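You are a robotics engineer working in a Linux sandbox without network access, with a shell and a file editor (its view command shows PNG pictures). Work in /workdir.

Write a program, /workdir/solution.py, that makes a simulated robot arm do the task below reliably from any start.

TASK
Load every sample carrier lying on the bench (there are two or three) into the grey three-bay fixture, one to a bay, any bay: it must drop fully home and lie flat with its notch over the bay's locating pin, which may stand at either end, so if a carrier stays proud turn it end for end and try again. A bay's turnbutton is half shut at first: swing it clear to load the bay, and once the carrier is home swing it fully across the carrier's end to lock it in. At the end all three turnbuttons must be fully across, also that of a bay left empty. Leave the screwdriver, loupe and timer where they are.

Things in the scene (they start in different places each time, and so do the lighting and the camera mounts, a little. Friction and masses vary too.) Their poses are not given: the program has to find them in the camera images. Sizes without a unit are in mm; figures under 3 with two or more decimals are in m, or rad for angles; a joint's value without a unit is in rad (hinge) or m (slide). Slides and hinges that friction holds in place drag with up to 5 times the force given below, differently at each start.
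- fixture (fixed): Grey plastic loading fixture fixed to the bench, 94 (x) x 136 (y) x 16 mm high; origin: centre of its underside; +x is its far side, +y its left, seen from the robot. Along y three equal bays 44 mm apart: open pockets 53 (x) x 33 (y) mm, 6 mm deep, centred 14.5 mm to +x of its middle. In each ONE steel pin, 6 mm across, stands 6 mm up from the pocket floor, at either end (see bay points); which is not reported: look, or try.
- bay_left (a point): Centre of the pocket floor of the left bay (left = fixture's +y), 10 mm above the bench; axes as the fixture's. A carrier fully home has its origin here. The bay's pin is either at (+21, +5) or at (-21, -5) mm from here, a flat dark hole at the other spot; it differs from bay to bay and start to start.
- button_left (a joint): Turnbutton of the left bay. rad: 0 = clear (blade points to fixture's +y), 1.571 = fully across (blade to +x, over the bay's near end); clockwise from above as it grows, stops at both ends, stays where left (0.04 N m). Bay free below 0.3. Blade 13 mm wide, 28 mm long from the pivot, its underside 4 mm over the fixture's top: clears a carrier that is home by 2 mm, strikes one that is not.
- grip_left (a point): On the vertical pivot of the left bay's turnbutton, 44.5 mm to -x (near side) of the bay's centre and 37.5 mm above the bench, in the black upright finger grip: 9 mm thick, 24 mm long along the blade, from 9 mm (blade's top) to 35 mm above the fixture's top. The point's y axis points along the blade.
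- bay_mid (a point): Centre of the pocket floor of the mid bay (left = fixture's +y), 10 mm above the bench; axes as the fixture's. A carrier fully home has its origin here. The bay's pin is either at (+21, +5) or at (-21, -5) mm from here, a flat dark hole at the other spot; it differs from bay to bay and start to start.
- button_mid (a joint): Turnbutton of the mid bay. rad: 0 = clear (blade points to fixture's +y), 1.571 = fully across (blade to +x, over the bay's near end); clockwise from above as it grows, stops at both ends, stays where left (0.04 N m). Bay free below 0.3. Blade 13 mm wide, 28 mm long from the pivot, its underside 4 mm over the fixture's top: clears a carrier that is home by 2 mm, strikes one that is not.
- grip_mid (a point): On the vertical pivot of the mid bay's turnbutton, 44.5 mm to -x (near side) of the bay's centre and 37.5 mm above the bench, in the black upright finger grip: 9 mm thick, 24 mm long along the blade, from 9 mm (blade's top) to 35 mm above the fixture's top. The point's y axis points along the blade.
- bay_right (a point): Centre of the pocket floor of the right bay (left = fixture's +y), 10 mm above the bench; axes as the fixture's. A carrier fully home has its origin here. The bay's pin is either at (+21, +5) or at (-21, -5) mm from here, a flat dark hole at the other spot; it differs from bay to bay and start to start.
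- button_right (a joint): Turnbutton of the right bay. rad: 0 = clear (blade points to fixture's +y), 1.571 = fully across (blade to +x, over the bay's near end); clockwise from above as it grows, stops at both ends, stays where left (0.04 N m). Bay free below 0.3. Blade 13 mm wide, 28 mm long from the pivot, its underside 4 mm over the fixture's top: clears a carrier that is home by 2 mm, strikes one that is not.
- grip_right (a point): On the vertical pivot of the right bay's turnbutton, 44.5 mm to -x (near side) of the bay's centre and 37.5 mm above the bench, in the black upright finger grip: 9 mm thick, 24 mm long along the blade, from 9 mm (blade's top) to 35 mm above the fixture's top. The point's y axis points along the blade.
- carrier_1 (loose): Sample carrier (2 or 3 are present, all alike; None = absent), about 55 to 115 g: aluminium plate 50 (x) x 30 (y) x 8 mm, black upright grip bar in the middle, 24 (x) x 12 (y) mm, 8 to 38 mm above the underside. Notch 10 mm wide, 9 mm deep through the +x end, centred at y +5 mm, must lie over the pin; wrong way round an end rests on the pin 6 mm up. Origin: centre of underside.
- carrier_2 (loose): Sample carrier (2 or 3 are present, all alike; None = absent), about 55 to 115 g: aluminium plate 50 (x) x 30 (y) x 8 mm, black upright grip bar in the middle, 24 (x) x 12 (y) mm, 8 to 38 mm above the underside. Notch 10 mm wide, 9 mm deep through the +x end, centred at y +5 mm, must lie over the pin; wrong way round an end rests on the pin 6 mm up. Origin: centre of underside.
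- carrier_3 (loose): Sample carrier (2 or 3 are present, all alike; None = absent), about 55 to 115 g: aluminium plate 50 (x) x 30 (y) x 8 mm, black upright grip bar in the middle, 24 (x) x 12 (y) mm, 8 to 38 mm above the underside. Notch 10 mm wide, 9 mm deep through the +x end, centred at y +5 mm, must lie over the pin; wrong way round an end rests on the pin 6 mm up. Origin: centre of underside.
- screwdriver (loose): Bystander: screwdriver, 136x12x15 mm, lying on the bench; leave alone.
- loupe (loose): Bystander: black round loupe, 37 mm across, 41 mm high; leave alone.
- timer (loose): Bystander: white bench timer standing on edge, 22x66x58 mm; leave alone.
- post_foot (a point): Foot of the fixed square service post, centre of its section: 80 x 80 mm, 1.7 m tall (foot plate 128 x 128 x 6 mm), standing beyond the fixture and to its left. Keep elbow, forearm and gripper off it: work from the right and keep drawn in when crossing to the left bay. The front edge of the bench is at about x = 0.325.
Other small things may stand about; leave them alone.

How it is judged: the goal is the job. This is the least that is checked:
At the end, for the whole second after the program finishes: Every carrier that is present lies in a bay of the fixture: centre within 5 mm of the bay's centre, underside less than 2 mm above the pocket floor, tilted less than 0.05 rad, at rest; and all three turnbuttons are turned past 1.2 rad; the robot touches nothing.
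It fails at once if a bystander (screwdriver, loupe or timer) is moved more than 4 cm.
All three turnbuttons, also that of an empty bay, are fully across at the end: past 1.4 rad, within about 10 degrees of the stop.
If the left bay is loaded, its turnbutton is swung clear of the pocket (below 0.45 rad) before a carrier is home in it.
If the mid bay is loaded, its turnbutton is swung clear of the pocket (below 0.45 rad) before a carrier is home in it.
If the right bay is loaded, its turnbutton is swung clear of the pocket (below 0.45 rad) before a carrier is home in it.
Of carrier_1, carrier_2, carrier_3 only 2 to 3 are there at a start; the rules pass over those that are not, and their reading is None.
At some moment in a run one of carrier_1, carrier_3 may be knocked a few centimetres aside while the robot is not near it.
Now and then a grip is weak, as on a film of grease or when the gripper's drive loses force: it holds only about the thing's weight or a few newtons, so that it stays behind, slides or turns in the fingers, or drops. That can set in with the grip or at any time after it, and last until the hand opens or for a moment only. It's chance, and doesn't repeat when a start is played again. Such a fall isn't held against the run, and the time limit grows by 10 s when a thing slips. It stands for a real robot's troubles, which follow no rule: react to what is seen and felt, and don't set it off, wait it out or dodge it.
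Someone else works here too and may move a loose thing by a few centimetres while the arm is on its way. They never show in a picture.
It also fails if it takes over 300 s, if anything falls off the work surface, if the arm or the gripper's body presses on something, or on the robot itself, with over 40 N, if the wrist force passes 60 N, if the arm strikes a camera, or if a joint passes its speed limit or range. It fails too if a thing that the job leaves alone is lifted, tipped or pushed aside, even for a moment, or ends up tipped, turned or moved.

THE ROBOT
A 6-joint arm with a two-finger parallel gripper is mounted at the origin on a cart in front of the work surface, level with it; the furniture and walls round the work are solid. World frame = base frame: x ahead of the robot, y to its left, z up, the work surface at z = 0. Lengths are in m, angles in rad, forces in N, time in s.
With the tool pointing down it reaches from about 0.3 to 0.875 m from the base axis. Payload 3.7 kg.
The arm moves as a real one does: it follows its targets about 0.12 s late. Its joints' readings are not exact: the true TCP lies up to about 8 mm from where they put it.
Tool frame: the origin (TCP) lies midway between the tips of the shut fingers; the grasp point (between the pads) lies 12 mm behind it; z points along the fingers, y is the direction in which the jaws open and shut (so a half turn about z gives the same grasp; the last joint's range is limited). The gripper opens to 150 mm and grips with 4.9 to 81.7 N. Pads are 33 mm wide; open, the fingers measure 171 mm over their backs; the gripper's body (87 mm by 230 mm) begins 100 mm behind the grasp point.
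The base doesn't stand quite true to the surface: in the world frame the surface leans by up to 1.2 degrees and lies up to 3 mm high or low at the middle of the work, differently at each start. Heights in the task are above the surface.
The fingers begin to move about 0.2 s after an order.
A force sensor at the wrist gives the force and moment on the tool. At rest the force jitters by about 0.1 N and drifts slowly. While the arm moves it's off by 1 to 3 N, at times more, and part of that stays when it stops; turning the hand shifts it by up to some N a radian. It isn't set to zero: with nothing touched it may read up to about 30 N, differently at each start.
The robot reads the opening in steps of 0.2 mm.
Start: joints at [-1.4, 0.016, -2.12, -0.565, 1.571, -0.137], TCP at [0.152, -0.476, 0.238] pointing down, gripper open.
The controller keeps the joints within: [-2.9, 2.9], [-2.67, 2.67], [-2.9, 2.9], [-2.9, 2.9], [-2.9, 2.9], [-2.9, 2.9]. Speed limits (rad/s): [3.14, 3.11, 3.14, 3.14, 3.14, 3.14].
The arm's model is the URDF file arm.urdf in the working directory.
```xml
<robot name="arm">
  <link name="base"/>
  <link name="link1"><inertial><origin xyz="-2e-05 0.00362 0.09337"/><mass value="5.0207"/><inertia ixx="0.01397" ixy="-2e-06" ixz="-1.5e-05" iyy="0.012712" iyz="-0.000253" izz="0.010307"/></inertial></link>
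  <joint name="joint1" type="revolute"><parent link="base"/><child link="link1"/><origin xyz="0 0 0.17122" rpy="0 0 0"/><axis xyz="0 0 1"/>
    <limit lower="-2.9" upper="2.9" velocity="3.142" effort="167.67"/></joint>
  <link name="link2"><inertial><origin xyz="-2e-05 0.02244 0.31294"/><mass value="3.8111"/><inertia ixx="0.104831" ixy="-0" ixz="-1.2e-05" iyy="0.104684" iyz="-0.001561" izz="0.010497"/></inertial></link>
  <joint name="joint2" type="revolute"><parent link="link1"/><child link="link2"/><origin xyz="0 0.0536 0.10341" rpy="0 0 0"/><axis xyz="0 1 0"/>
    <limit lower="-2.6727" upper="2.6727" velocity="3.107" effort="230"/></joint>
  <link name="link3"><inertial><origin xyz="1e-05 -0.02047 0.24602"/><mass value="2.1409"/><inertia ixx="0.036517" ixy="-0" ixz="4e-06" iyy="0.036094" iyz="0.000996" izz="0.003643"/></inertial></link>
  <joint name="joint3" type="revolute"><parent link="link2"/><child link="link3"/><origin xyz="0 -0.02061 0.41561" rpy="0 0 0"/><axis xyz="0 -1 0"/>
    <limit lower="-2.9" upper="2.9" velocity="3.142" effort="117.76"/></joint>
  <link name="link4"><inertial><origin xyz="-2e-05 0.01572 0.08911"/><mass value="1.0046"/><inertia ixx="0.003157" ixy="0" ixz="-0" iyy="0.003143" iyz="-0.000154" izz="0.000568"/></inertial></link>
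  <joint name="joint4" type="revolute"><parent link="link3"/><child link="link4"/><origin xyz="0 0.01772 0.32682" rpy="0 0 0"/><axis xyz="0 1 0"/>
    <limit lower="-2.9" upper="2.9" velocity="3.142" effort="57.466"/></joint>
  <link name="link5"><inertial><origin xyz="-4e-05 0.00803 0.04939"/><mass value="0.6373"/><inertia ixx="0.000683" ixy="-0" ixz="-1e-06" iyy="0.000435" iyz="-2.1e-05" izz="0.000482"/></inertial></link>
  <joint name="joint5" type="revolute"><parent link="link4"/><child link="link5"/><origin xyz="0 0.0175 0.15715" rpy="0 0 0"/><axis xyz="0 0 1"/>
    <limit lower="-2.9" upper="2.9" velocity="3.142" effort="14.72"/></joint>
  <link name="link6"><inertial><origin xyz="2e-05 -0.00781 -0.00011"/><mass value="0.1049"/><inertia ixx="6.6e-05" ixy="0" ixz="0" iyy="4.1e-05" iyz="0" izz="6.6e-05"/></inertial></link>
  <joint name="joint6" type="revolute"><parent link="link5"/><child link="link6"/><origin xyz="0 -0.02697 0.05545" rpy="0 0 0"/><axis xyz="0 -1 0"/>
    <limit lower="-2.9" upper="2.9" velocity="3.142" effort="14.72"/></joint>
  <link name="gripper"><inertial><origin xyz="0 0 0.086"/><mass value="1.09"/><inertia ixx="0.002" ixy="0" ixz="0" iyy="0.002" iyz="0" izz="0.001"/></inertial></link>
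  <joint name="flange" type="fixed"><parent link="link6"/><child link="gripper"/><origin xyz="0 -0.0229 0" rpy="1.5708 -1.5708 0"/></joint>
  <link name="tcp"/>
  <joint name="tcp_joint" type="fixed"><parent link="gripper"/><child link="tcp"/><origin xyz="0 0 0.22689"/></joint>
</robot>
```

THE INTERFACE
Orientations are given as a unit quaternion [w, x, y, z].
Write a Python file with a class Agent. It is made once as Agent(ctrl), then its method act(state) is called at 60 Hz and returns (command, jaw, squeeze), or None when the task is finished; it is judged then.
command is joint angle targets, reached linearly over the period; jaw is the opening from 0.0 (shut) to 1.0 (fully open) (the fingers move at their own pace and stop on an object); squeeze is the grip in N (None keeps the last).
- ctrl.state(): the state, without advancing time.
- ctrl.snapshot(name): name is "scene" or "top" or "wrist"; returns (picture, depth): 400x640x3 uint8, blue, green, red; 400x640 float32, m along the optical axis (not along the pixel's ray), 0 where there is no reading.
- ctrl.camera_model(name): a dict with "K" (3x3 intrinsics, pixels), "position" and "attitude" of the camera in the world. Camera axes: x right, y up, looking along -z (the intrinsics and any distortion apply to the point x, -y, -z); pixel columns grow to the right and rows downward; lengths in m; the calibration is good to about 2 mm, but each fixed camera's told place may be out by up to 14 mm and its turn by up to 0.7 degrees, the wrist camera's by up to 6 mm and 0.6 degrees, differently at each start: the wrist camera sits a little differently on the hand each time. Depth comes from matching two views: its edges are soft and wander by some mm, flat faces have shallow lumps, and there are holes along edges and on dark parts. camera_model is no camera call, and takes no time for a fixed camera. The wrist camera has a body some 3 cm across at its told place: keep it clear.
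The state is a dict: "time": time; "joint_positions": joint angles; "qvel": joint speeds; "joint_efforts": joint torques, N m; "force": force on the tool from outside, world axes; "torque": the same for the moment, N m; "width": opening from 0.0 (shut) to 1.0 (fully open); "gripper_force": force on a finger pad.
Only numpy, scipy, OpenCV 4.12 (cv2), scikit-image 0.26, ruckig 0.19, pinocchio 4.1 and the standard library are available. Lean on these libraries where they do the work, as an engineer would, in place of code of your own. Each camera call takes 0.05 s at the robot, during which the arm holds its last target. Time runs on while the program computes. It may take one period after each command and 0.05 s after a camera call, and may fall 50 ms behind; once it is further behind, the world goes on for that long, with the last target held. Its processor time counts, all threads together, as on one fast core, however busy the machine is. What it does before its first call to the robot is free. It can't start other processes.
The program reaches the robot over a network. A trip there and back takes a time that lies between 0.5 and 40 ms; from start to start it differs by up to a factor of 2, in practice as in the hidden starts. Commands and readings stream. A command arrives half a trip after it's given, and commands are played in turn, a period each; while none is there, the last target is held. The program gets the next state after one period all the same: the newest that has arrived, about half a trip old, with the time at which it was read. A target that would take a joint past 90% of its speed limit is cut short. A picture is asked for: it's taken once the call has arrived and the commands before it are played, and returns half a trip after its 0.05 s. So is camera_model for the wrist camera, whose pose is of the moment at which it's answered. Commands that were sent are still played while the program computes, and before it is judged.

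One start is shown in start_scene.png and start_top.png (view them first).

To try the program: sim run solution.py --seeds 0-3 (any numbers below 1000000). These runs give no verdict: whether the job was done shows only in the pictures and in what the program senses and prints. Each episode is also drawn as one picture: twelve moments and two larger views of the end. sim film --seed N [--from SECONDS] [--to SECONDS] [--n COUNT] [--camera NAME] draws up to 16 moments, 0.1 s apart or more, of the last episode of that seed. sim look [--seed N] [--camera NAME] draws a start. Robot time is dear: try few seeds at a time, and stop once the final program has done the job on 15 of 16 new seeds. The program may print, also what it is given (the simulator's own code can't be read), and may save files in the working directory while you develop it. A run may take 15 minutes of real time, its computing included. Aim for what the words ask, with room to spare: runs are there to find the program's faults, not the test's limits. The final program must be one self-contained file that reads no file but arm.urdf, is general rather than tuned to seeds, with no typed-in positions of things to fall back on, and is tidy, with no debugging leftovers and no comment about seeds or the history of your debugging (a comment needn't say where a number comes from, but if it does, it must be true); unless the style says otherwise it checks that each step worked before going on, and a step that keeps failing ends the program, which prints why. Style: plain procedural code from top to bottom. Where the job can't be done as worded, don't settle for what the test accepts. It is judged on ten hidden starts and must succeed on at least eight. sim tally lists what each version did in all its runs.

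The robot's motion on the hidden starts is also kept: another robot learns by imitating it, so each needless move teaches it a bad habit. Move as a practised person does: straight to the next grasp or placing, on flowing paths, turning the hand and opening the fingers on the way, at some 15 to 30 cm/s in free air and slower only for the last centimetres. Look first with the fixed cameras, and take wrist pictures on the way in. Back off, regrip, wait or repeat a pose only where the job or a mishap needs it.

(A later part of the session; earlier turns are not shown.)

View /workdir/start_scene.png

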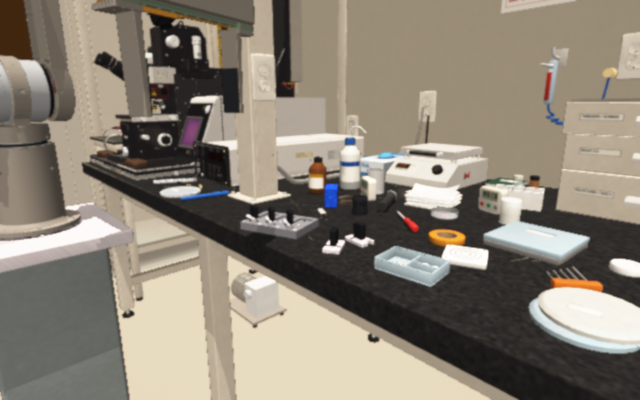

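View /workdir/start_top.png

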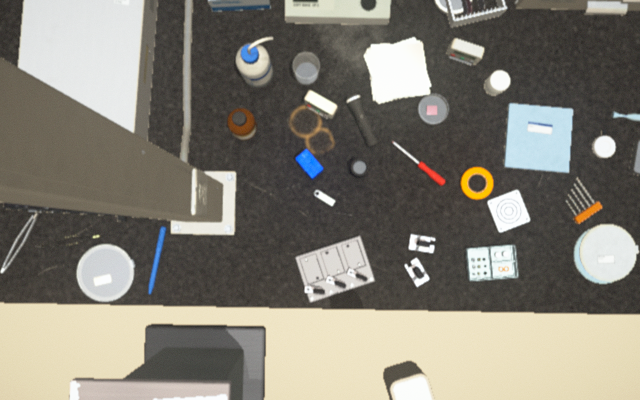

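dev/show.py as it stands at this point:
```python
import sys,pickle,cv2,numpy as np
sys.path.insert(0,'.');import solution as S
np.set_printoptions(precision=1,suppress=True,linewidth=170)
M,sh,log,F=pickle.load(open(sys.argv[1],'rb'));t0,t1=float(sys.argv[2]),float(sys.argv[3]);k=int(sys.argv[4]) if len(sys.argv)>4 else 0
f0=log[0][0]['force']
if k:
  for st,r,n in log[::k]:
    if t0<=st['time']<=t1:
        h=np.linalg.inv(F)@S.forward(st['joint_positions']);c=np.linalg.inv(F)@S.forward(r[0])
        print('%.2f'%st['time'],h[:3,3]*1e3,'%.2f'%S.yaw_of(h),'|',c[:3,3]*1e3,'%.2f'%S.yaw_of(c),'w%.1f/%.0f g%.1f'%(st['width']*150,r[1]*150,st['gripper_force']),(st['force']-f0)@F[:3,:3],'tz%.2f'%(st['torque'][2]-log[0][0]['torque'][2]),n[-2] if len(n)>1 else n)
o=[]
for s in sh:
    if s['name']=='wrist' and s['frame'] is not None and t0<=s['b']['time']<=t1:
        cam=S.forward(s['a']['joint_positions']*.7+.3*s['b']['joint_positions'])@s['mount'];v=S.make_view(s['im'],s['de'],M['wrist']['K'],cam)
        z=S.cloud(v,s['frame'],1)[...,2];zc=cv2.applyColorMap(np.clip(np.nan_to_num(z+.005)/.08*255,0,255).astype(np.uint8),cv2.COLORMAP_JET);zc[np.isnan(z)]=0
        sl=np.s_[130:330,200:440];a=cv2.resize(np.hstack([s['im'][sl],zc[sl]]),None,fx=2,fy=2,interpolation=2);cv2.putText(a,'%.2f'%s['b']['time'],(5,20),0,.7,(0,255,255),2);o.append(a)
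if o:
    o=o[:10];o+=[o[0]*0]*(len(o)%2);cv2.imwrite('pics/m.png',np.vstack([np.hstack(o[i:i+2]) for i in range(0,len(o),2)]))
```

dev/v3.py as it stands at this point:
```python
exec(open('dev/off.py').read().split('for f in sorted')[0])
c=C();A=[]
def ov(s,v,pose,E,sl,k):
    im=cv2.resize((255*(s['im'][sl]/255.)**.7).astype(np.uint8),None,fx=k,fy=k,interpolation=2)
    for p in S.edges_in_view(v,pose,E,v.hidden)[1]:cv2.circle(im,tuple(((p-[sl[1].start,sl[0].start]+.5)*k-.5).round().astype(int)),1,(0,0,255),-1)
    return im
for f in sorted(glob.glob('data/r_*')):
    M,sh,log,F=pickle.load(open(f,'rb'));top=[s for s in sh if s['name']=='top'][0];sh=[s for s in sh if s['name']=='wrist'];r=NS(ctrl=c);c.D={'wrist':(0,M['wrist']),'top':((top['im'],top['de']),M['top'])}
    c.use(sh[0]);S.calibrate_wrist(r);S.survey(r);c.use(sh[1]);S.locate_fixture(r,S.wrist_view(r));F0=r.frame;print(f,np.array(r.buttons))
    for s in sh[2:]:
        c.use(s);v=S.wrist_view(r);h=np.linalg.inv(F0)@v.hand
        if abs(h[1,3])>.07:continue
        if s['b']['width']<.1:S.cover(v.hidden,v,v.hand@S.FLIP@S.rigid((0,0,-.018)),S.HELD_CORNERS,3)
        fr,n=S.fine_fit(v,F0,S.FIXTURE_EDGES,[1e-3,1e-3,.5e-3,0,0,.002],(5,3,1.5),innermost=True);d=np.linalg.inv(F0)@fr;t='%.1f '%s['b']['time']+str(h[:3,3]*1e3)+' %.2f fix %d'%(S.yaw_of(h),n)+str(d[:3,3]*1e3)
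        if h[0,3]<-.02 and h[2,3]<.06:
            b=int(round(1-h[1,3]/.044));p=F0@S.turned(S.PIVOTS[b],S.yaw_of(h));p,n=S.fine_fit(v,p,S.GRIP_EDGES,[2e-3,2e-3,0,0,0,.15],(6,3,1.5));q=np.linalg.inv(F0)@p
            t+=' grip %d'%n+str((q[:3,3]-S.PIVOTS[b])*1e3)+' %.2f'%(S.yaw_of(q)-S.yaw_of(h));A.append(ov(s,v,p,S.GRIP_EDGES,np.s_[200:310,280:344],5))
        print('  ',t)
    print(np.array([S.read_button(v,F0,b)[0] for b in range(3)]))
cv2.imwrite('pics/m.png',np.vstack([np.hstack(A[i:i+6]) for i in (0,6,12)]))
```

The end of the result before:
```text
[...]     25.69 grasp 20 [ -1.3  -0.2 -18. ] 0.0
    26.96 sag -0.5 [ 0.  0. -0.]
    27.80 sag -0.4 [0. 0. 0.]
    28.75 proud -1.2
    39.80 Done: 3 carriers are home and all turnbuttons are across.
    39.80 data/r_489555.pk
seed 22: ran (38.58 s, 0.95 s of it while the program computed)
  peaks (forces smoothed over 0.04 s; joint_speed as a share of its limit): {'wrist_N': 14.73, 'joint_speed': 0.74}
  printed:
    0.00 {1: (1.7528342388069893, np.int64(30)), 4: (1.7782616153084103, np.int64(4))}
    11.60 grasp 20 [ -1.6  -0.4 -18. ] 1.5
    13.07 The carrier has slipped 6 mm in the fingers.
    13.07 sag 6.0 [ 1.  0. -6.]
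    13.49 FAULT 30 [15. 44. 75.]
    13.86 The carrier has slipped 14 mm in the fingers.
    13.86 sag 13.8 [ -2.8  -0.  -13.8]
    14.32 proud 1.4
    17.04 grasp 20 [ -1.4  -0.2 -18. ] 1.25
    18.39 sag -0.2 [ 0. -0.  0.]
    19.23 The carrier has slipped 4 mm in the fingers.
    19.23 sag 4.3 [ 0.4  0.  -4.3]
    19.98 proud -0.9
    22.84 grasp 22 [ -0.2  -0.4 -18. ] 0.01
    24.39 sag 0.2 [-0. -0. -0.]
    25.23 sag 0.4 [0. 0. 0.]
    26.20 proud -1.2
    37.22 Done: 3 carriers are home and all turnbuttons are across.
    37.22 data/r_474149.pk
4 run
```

```bash
cd /workdir; python - <<'E'
import pickle,numpy as np
M,sh,log,F=pickle.load(open('data/r_435446.pk','rb'));f0=log[0][0]['force']
print([(round(s['time'],2),round(np.linalg.norm(s['force']-f0)),n[-2]) for s,r,n in log[::2] if np.linalg.norm(s['force']-f0)>22])
E
python dev/show.py data/r_435446.pk 13 24.2; cp pics/m.png pics/m2.png; python dev/show.py data/r_474149.pk 11.4 20.5 8 | cut -c1-140
```

View /workdir/pics/m.png

View /workdir/pics/m2.png

```text
[(32.65, 34, 'wait'), (32.68, 56, 'wait'), (32.72, 30, 'wait')]
11.40 [ -55.9 -111.4   16.6] -0.04 | [ -55.5 -112.2   17.4] -0.04 w26.1/0 g0.0 [ 0.3 -0.3 -0.2] tz0.30 close_fingers
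11.53 [ -55.6 -112.1   17.2] -0.04 | [ -55.5 -112.2   17.4] -0.04 w12.5/0 g0.7 [ 0.4 -0.9 -0.3] tz0.30 close_fingers
11.74 [ -55.6 -112.1   17.2] -0.04 | [ -55.5 -112.2   18.2] -0.04 w11.9/0 g16.5 [ 0.4 -0.4 -0.6] tz0.30 travel
11.88 [ -55.5 -112.3   18.4] -0.04 | [ -55.7 -112.1   29.9] -0.04 w11.9/0 g13.3 [ 0.4 -1.  -1.2] tz0.30 travel
12.01 [ -55.8 -110.4   27.6] -0.04 | [ -55.9 -111.9   54. ] -0.04 w11.9/0 g13.3 [ 0.2  0.1 -2.3] tz0.31 travel
12.14 [ -56.  -111.1   51.2] -0.04 | [ -55.  -109.2   73.4] -0.04 w11.9/0 g13.3 [ 1.1 -0.7 -1. ] tz0.31 travel
12.28 [ -54.8 -110.7   73.4] -0.04 | [-48.3 -94.4  77.8] -0.04 w11.9/0 g13.3 [ 0.3 -1.9 -0.2] tz0.29 travel
12.41 [-48.7 -96.5  79. ] -0.04 | [-36.6 -69.   77.7] -0.03 w11.9/0 g13.3 [-1.1 -1.2 -1.3] tz0.30 travel
12.54 [-37.7 -70.6  77.3] -0.03 | [-24.4 -42.4  77.6] -0.02 w11.9/0 g13.3 [-1.   0.6 -0.8] tz0.31 travel
12.68 [-25.5 -43.8  77.1] -0.02 | [-12.1 -15.7  77.6] -0.02 w11.9/0 g13.3 [ 0.4  0.3 -1.3] tz0.32 travel
12.81 [-13.3 -17.2  77.1] -0.02 | [ 0.1 10.9 77.5] -0.01 w11.9/0 g13.3 [ 0.5 -0.5 -1.1] tz0.32 travel
12.94 [-1.1  9.4 77. ] -0.01 | [10.8 34.1 77.4] -0.00 w11.9/0 g13.3 [ 0.2 -1.4 -1.4] tz0.32 travel
13.07 [ 9.5 32.9 76.9] -0.00 | [15.5 44.4 77.4] 0.00 w11.9/0 g13.3 [ 0.1  0.7 -1.7] tz0.32 sink
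13.28 [15.4 44.2 77.4] 0.00 | [15.  45.1 76.3] 0.00 w11.9/0 g13.3 [ 0.2 -0.  -0.8] tz0.32 sink
13.41 [15.5 44.1 77.3] 0.00 | [15.  45.1 70.3] 0.00 w11.9/0 g13.3 [ 0.1 -0.3 -0.6] tz0.32 sink
13.54 [15.5 44.1 71.9] 0.00 | [15.1 45.  60.5] 0.00 w11.9/0 g13.3 [ 0.1 -0.4 -0.6] tz0.32 sink
13.68 [15.3 44.9 61.3] 0.00 | [15.2 44.9 51.7] 0.00 w11.9/0 g13.3 [ 0.7 -0.6 -0.9] tz0.32 sink
13.81 [15.1 45.3 51.9] 0.00 | [15.3 44.9 47.3] 0.00 w13.2/0 g0.0 [ 0.4  0.8 -0. ] tz0.32 sink
14.02 [15.8 42.8 48.7] -0.00 | [16.1 44.5 48.7] 0.00 w13.6/0 g4.3 [ 0.5 -2.3  8.4] tz0.31 sink
14.15 [15.8 43.1 49.1] -0.00 | [17.4 43.8 46.2] 0.00 w13.6/0 g2.1 [-0.8 -1.3  4.5] tz0.31 sink
14.28 [16.5 41.4 48.4] -0.00 | [17.4 43.8 46. ] 0.00 w13.6/0 g5.4 [-1.5 -3.6 10. ] tz0.28 sink
14.42 [16.9 40.4 48.8] -0.00 | [17.4 43.8 48.4] 0.00 w7.0/26 g16.0 [-0.  -4.4  8.8] tz0.27 wait
14.55 [16.8 41.2 49.4] -0.00 | [17.4 43.8 48.4] 0.00 w6.4/26 g3.7 [-0.8 -2.   7.7] tz0.30 open_fingers
14.75 [16.8 43.7 47.8] -0.00 | [17.4 43.8 48.4] 0.00 w25.1/26 g0.0 [-0.1 -0.2 -0.2] tz0.33 travel
14.88 [17.  44.2 47.8] 0.00 | [17.3 43.9 54.2] 0.00 w25.9/26 g0.0 [-0.2 -0.6 -0.3] tz0.33 travel
15.02 [16.7 45.9 52.1] 0.00 | [17.5 41.3 68.6] -0.02 w26.1/26 g0.0 [ 0.9  0.7 -1.8] tz0.33 travel
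15.15 [17.6 42.3 66.1] -0.03 | [19.7 25.  75.4] -0.17 w26.1/26 g0.0 [ 1.3  1.  -0.5] tz0.31 travel
15.28 [20.6 26.3 76. ] -0.16 | [24.  -5.3 75.7] -0.43 w26.1/26 g0.0 [ 1.   0.8 -0.2] tz0.28 travel
15.42 [24.7 -2.4 77.7] -0.41 | [ 28.7 -38.9  76. ] -0.72 w26.1/26 g0.0 [-0.4 -1.3  1. ] tz0.19 travel
15.55 [ 29.3 -35.6  77.6] -0.70 | [ 33.4 -72.5  76.4] -1.02 w26.1/26 g0.0 [-1.2  0.7  0.4] tz0.14 travel
15.68 [ 34.1 -69.1  77.8] -0.99 | [  38.1 -106.1   76.7] -1.31 w26.1/26 g0.0 [-0.3 -2.  -0.5] tz0.06 travel
15.82 [  38.8 -102.6   78.2] -1.28 | [  42.2 -135.9   77. ] -1.57 w26.1/26 g0.0 [ 1.3 -0.1 -1.4] tz0.02 travel
15.95 [  43.1 -132.7   78.7] -1.54 | [  44.4 -151.2   77.1] -1.70 w26.1/26 g0.0 [-0.7 -0.8  0.9] tz-0.00 travel
16.16 [  45.7 -151.7   78.3] -1.70 | [  45.5 -153.4   75. ] -1.72 w26.1/26 g0.0 [-0.8 -0.1  0.2] tz-0.00 come_down
16.29 [  46.  -152.9   75.9] -1.72 | [  47.3 -153.5   60.2] -1.74 w26.1/26 g0.0 [-0.5 -0.3  0.9] tz0.00 come_down
16.43 [  47.1 -154.8   63.5] -1.74 | [  47.9 -153.6   40.3] -1.74 w26.1/26 g0.0 [-0.8  0.2  0.6] tz-0.00 come_down
16.56 [  47.5 -153.5   41.7] -1.74 | [  48.1 -153.8   22.4] -1.74 w26.1/26 g0.0 [ 0.7  0.9 -0.1] tz0.01 come_down
16.69 [  47.5 -152.8   22.9] -1.74 | [  48.2 -153.8   17.2] -1.74 w26.1/0 g0.0 [ 0.   0.9 -0.9] tz-0.00 close_fingers
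16.82 [  47.7 -152.8   16.1] -1.74 | [  48.2 -153.8   17.1] -1.74 w26.1/0 g0.0 [-0.1  0.6 -0.5] tz0.01 close_fingers
16.96 [  48.1 -153.5   16.6] -1.74 | [  48.2 -153.8   17.1] -1.74 w15.1/0 g0.0 [-0.3  0.2 -0.1] tz0.01 close_fingers
17.16 [  48.1 -153.5   16.6] -1.74 | [  48.2 -153.8   17.5] -1.74 w11.9/0 g18.0 [-0.5  0.2 -0.3] tz0.01 travel
17.29 [  48.1 -153.7   17.6] -1.74 | [  48.1 -153.7   27.2] -1.74 w11.9/0 g18.0 [-0.4 -0.2 -1.3] tz-0.01 travel
17.43 [  47.8 -152.4   25.3] -1.74 | [  47.8 -153.6   50.8] -1.74 w11.9/0 g18.0 [-0.4  0.9 -3.1] tz0.01 travel
17.56 [  47.7 -153.2   48.3] -1.74 | [  46.7 -150.9   72.2] -1.76 w11.9/0 g18.0 [ 0.2 -0.1 -1.3] tz-0.01 travel
17.69 [  47.3 -152.6   72.5] -1.76 | [  41.1 -132.7   78.4] -1.88 w11.9/0 g18.0 [ 0.8 -1.9  0.4] tz0.01 travel
17.82 [  43.3 -136.3   81.1] -1.88 | [  35.5 -105.5   78.2] -2.14 w11.9/0 g18.0 [-0.2 -0.3  0.7] tz0.01 travel
17.96 [  36.7 -108.7   79.8] -2.12 | [ 30.  -78.   77.9] -2.43 w11.9/0 g18.0 [-1.3  0.3  0.1] tz0.04 travel
18.09 [ 30.7 -81.1  79.3] -2.41 | [ 24.5 -50.5  77.6] -2.72 w11.9/0 g18.0 [-1.2  0.7 -1.6] tz0.08 travel
18.23 [ 25.2 -53.7  79. ] -2.70 | [ 19.  -23.1  77.4] -2.98 w11.9/0 g18.0 [-1.3  0.3 -1.1] tz0.14 travel
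18.36 [ 19.6 -26.5  78.7] -2.95 | [13.3 -3.6 77.2] -3.12 w11.9/0 g18.0 [ 1.5  1.1 -2.6] tz0.20 travel
18.57 [13.8 -2.7 78.4] -3.12 | [12.1 -0.4 76.6] -3.14 w11.9/0 g14.1 [ 0.3  0.3 -0.3] tz0.27 sink
18.70 [13.2 -1.6 78.3] -3.14 | [12.2 -0.4 72. ] -3.14 w11.9/0 g18.0 [ 0.   0.5 -0.3] tz0.27 sink
18.83 [13.  -1.9 74.2] -3.14 | [12.3 -0.5 62. ] -3.14 w11.9/0 g18.0 [0.4 0.2 0. ] tz0.27 sink
18.97 [12.6 -1.1 63.4] -3.14 | [12.4 -0.6 50.9] -3.14 w11.9/0 g18.0 [-0.3  0.2 -0.6] tz0.27 sink
19.10 [12.4 -0.3 51.3] -3.14 | [12.5 -0.6 43.4] -3.14 w11.9/0 g18.0 [ 0.1 -0.5 -0.9] tz0.28 sink
19.23 [12.4 -0.  43.1] -3.14 | [12.6 -0.7 40. ] -3.14 w11.9/0 g18.0 [ 0.1  0.5 -1.4] tz0.27 sink
19.43 [12.6 -0.8 40.1] -3.14 | [13.9 -0.2 37.4] -3.14 w11.9/0 g18.0 [ 0.3  0.5 -0.8] tz0.28 sink
19.57 [13.1 -1.  38.2] 3.14 | [14.  -0.3 34.7] -3.14 w11.9/0 g18.0 [ 0.2  0.6 -0.8] tz0.28 sink
19.70 [13.5 -0.6 35.1] 3.14 | [14.  -0.3 32. ] -3.14 w11.9/0 g18.0 [-0.3  0.6 -0.4] tz0.26 sink
19.83 [13.7 -0.4 32.3] 3.14 | [14.  -0.3 30.8] -3.14 w11.9/0 g18.0 [-0.2  0.5 -0.9] tz0.26 sink
19.97 [13.9 -0.4 30.9] 3.14 | [14.  -0.3 30.8] -3.14 w11.9/0 g18.0 [-0.1  0.4  1.5] tz0.28 sink
20.10 [14.  -0.4 30.9] -3.14 | [14.  -0.3 30.8] -3.14 w11.9/26 g18.0 [-0.5  0.1  0.6] tz0.27 wait
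20.23 [14.  -0.4 30.9] -3.14 | [14.  -0.3 30.8] -3.14 w14.0/26 g0.0 [-0.3  0.3  0.1] tz0.28 open_fingers
20.43 [14.  -0.4 30.9] -3.14 | [14.  -0.3 32.2] -3.14 w25.7/26 g0.0 [-0.2  0.3  0.2] tz0.27 travel
```

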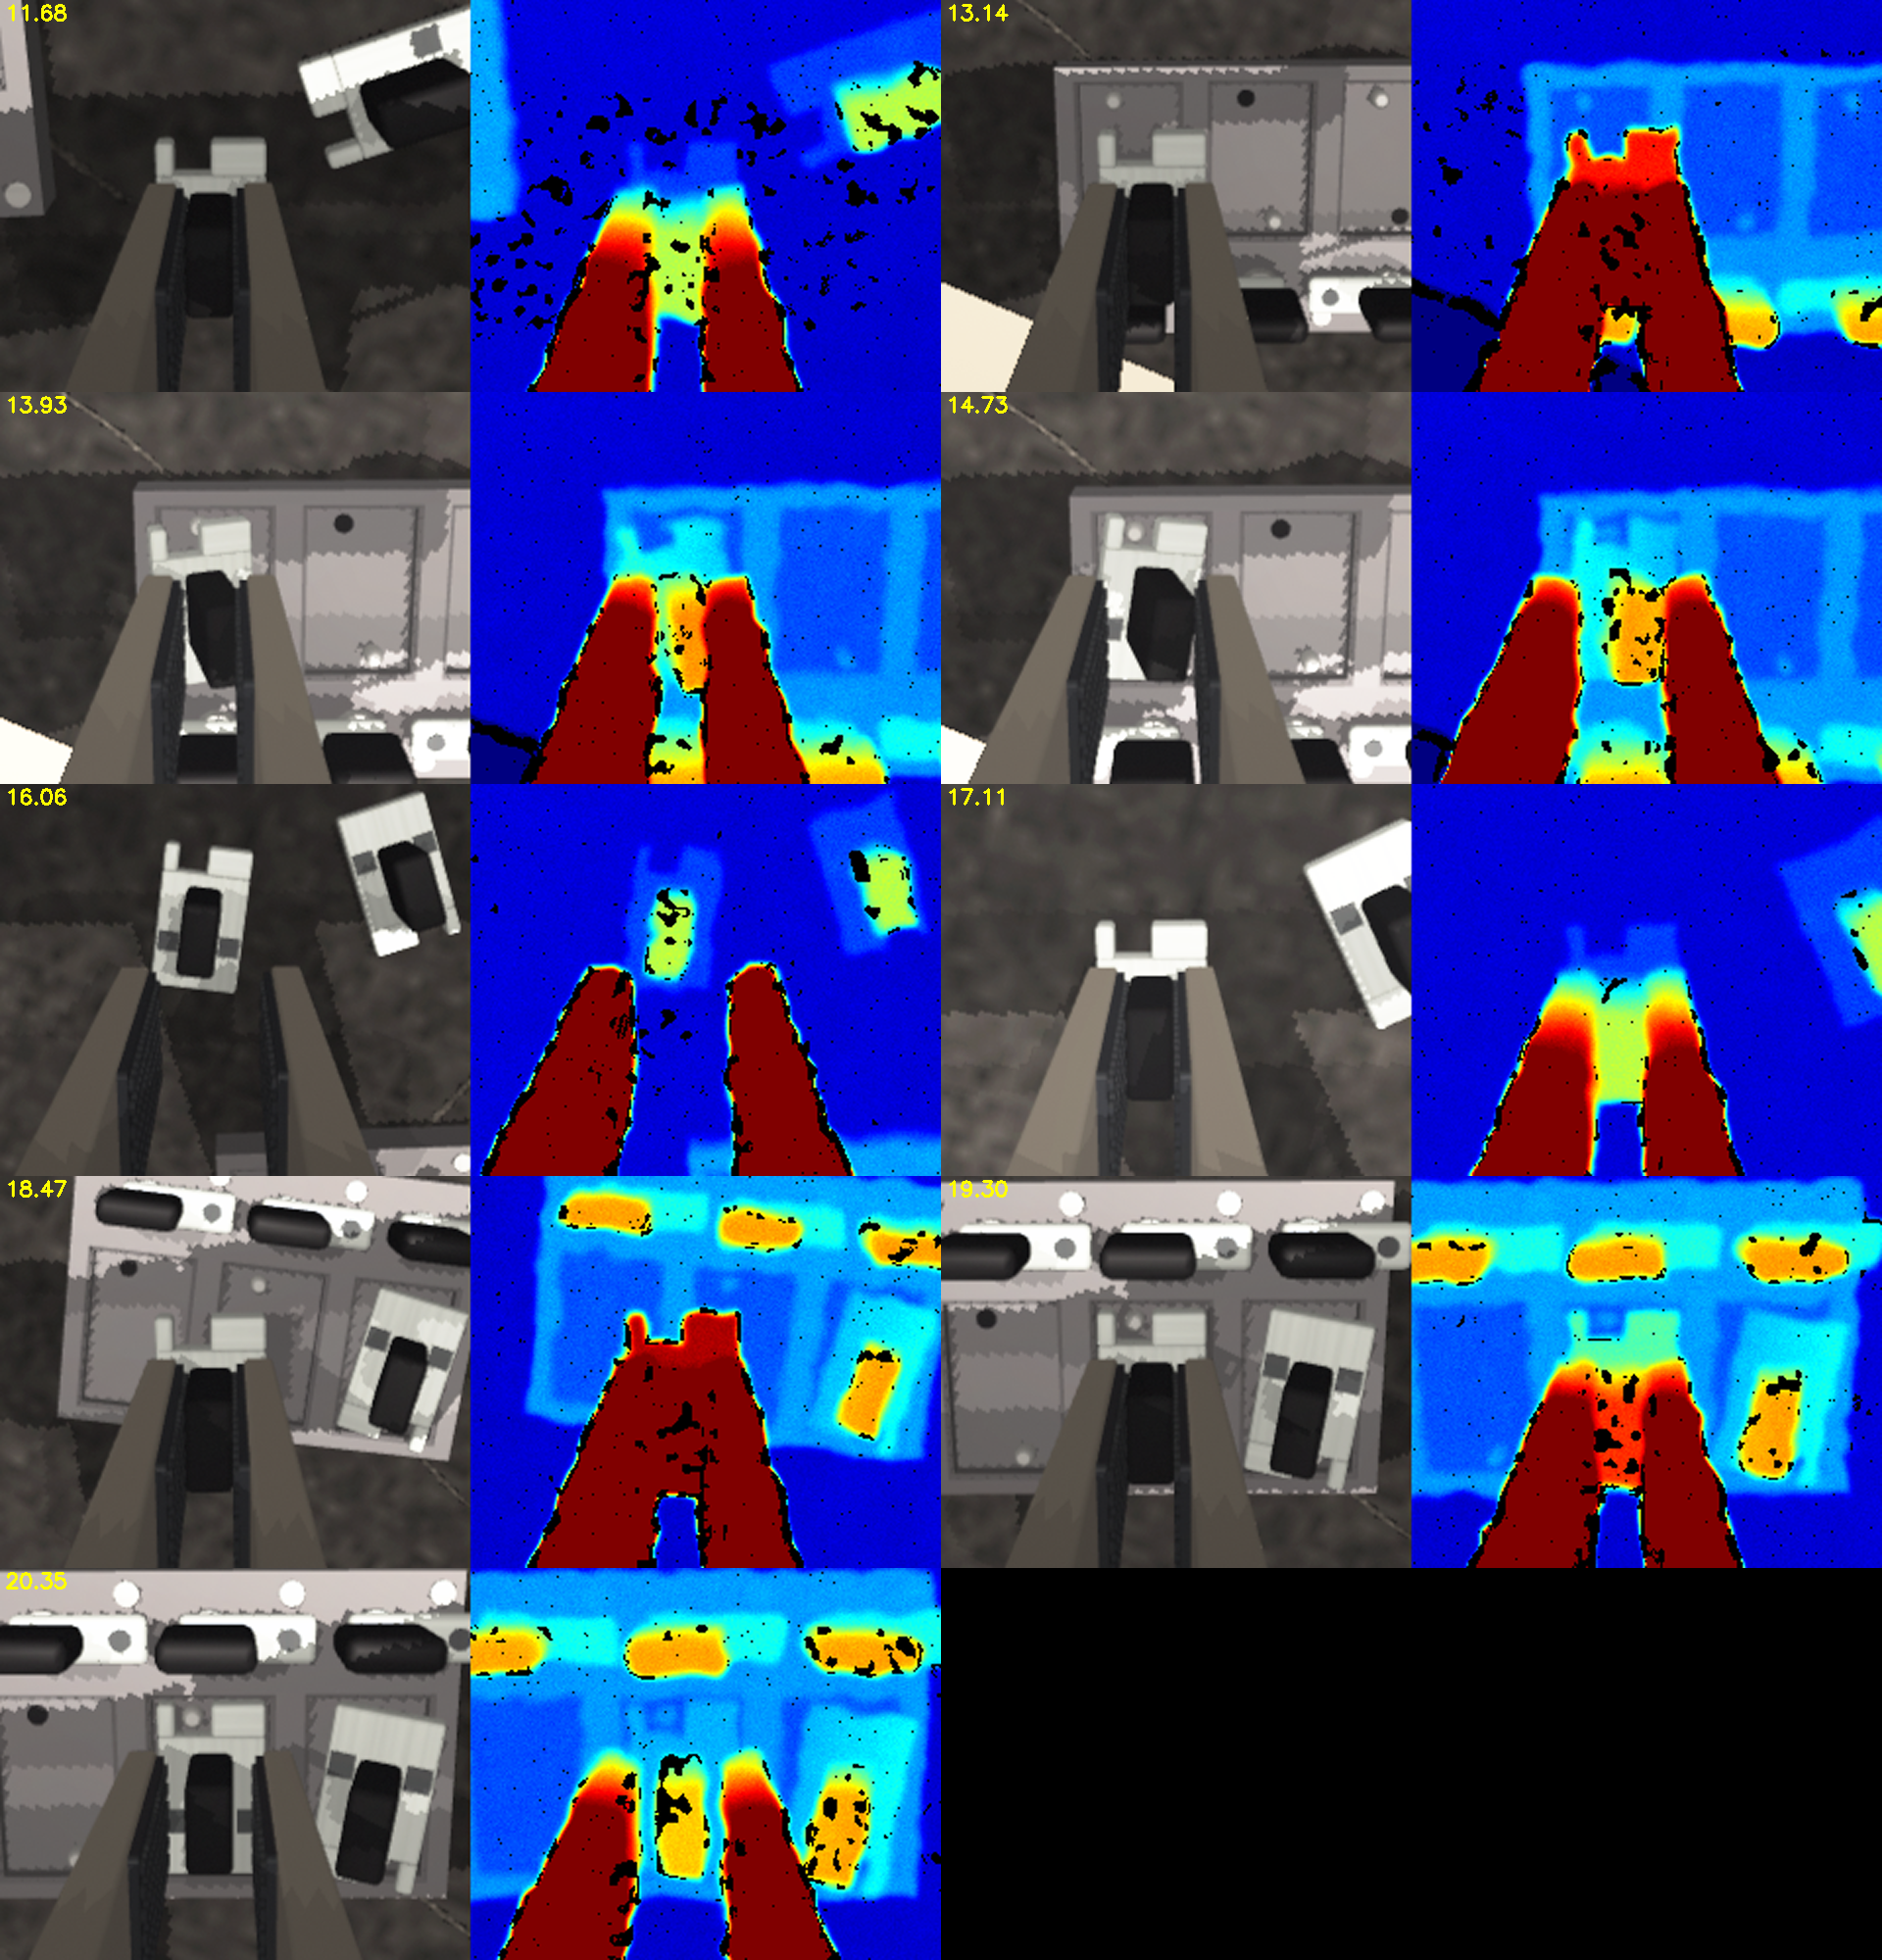

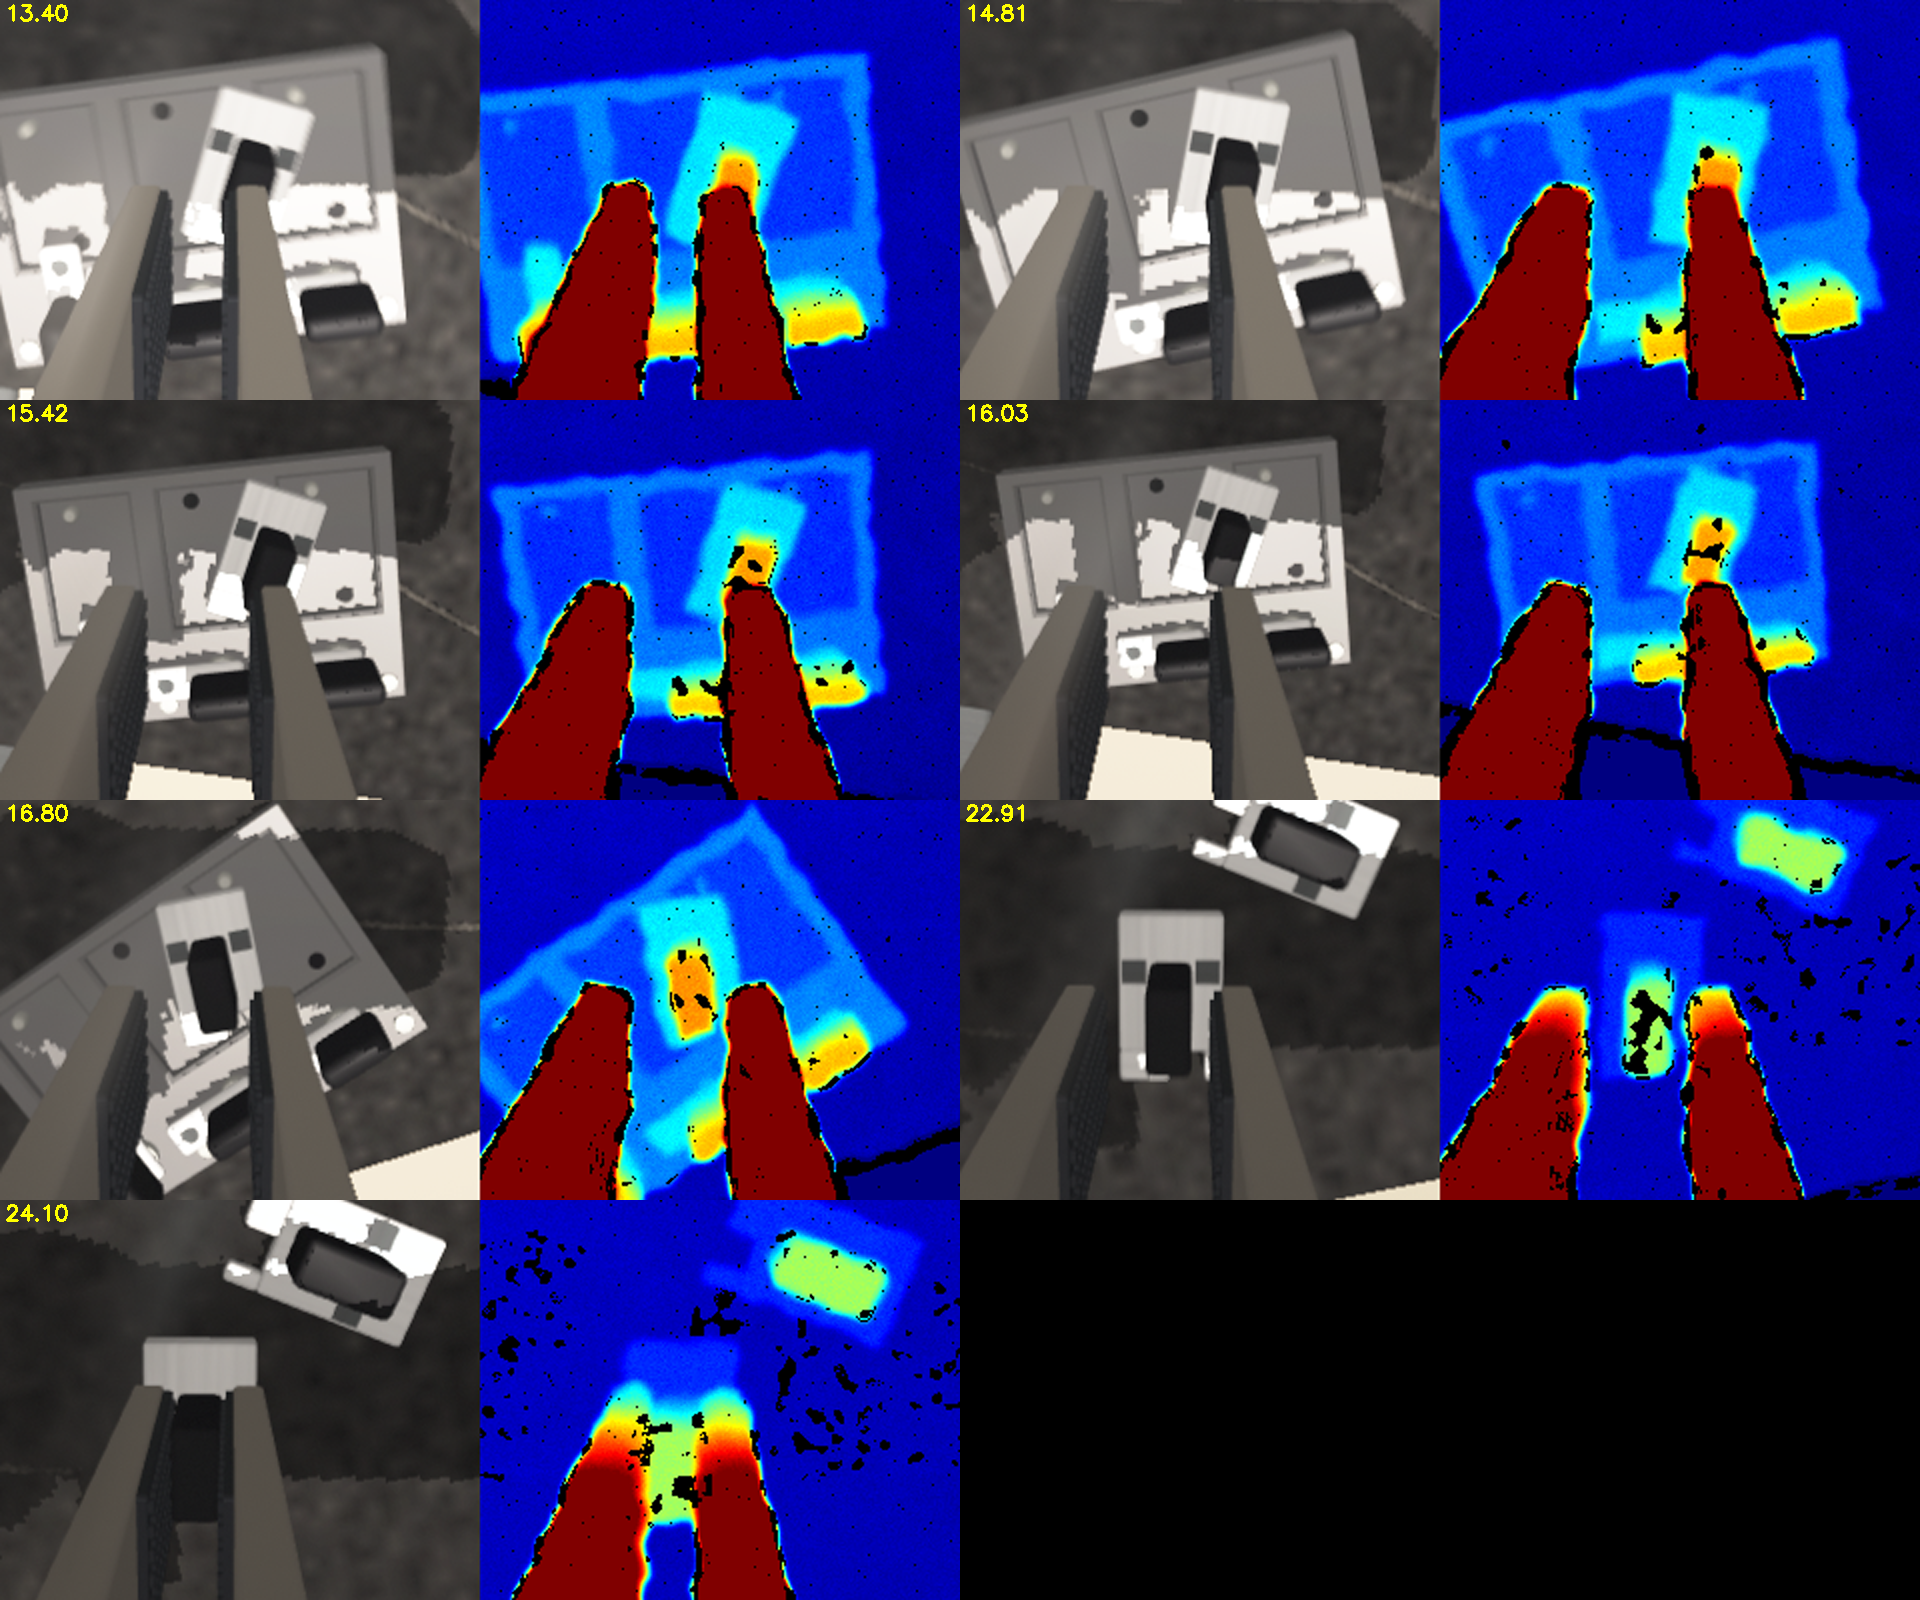

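```bash
cd /workdir; export OMP_NUM_THREADS=1 OPENBLAS_NUM_THREADS=1; cat > dev/home.py <<'E'
exec(open('dev/v3.py').read().split('for f in sorted(glob')[0])
for f in sorted(glob.glob('data/r_*')):
    M,sh,log,F=pickle.load(open(f,'rb'));sh=[s for s in sh if s['name']=='wrist'][1:];r=NS(ctrl=c,mount=sh[0]['mount'],wrist_K=M['wrist']['K'])
    for s in sh:
        c.use(s);v=S.wrist_view(r);fr=s['frame'];h=np.linalg.inv(fr)@v.hand;bay=int(round(1-h[1,3]/.044))
        if not(0<=bay<3 and abs(h[0,3]-.0145)<.015 and s['b']['width']>.12):continue
        x,y,z=np.moveaxis(S.levelled_cloud(v,fr)-S.BAYS[bay],-1,0)*1e3
        tw=np.sign(S.apply(np.linalg.inv(fr),v.camera[:3,3])[0]-S.BAYS[bay,0])
        bar=(abs(x)<22)&(abs(y)<20)&(z>33);end=(abs(x*tw-20)<3)&(abs(y)<13)
        if bar.sum()<3:continue
        p,n=S.fine_fit(v,fr@S.turned(S.BAYS[bay],0 if tw>0 else np.pi),np.vstack([S.edge((-8,q*6,35),(8,q*6,35),(0,-q,0),10) for q in(1,-1)]+[S.HELD_EDGES[-10:]]),[2e-3,2e-3,0,0,0,.03],(6,3,1.5))
        print(f[7:-3],'%.1f'%s['b']['time'],'z%.0f'%(h[2,3]*1e3),bar.sum(),end.sum(),np.array([x[bar].mean()*tw,y[bar].mean(),np.median(z[bar])-38,np.percentile(z[end],85)-8]),n,(S.place_of(fr,p)[:2]-S.BAYS[bay,:2])*1e3,S.lies_home(v,fr,bay))
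E
python dev/home.py
```

```text
435446 15.4 z112 5 64 [  4.76 -19.21   3.48  -6.41] 2 [0.   0.72] False
435446 16.0 z147 19 54 [ -0.59 -17.96   4.23  -5.78] 2 [0.   0.69] False
435446 16.8 z92 59 68 [ -6.2  -16.78   4.74  -6.74] 5 [0.   0.13] False
435446 27.6 z28 242 141 [ 0.95 -1.6  -0.19  0.68] 28 [ 0.19 -0.76] True
435446 33.1 z72 123 109 [-1.28 -0.29 -0.41  0.61] 30 [2.42 0.55] True
435446 33.6 z86 107 99 [ 0.36 -0.26 -0.46  0.49] 30 [1.94 0.67] True
455849 14.2 z79 191 101 [0.67 2.59 1.89 4.16] 15 [0.04 0.95] False
455849 14.6 z88 180 96 [0.33 3.1  1.83 4.14] 16 [0.08 0.69] False
455849 25.1 z27 280 127 [ 0.34 -0.39 -0.23  0.61] 30 [ 0.   -0.21] True
455849 35.4 z27 272 146 [ 0.07 -0.12 -0.27  0.26] 30 [-0.45 -0.01] True
474149 14.7 z49 197 120 [-0.34 -4.56  2.49  3.72] 13 [-0.02 -0.39] True
474149 20.4 z31 204 132 [-0.51  0.45 -0.46  0.15] 30 [-0.34 -0.15] True
474149 26.6 z27 196 138 [ 1.21 -0.36 -0.39  0.45] 30 [-0.29 -0.07] True
489555 16.4 z42 238 126 [-0.75 -1.41 -0.1   0.26] 30 [ 0.92 -1.  ] True
489555 23.1 z27 272 150 [ 0.03 -0.62 -0.18  0.53] 30 [ 0.34 -0.04] True
489555 29.1 z27 263 133 [ 1.64 -0.44 -0.26  0.65] 30 [-0.37  0.12] True
```

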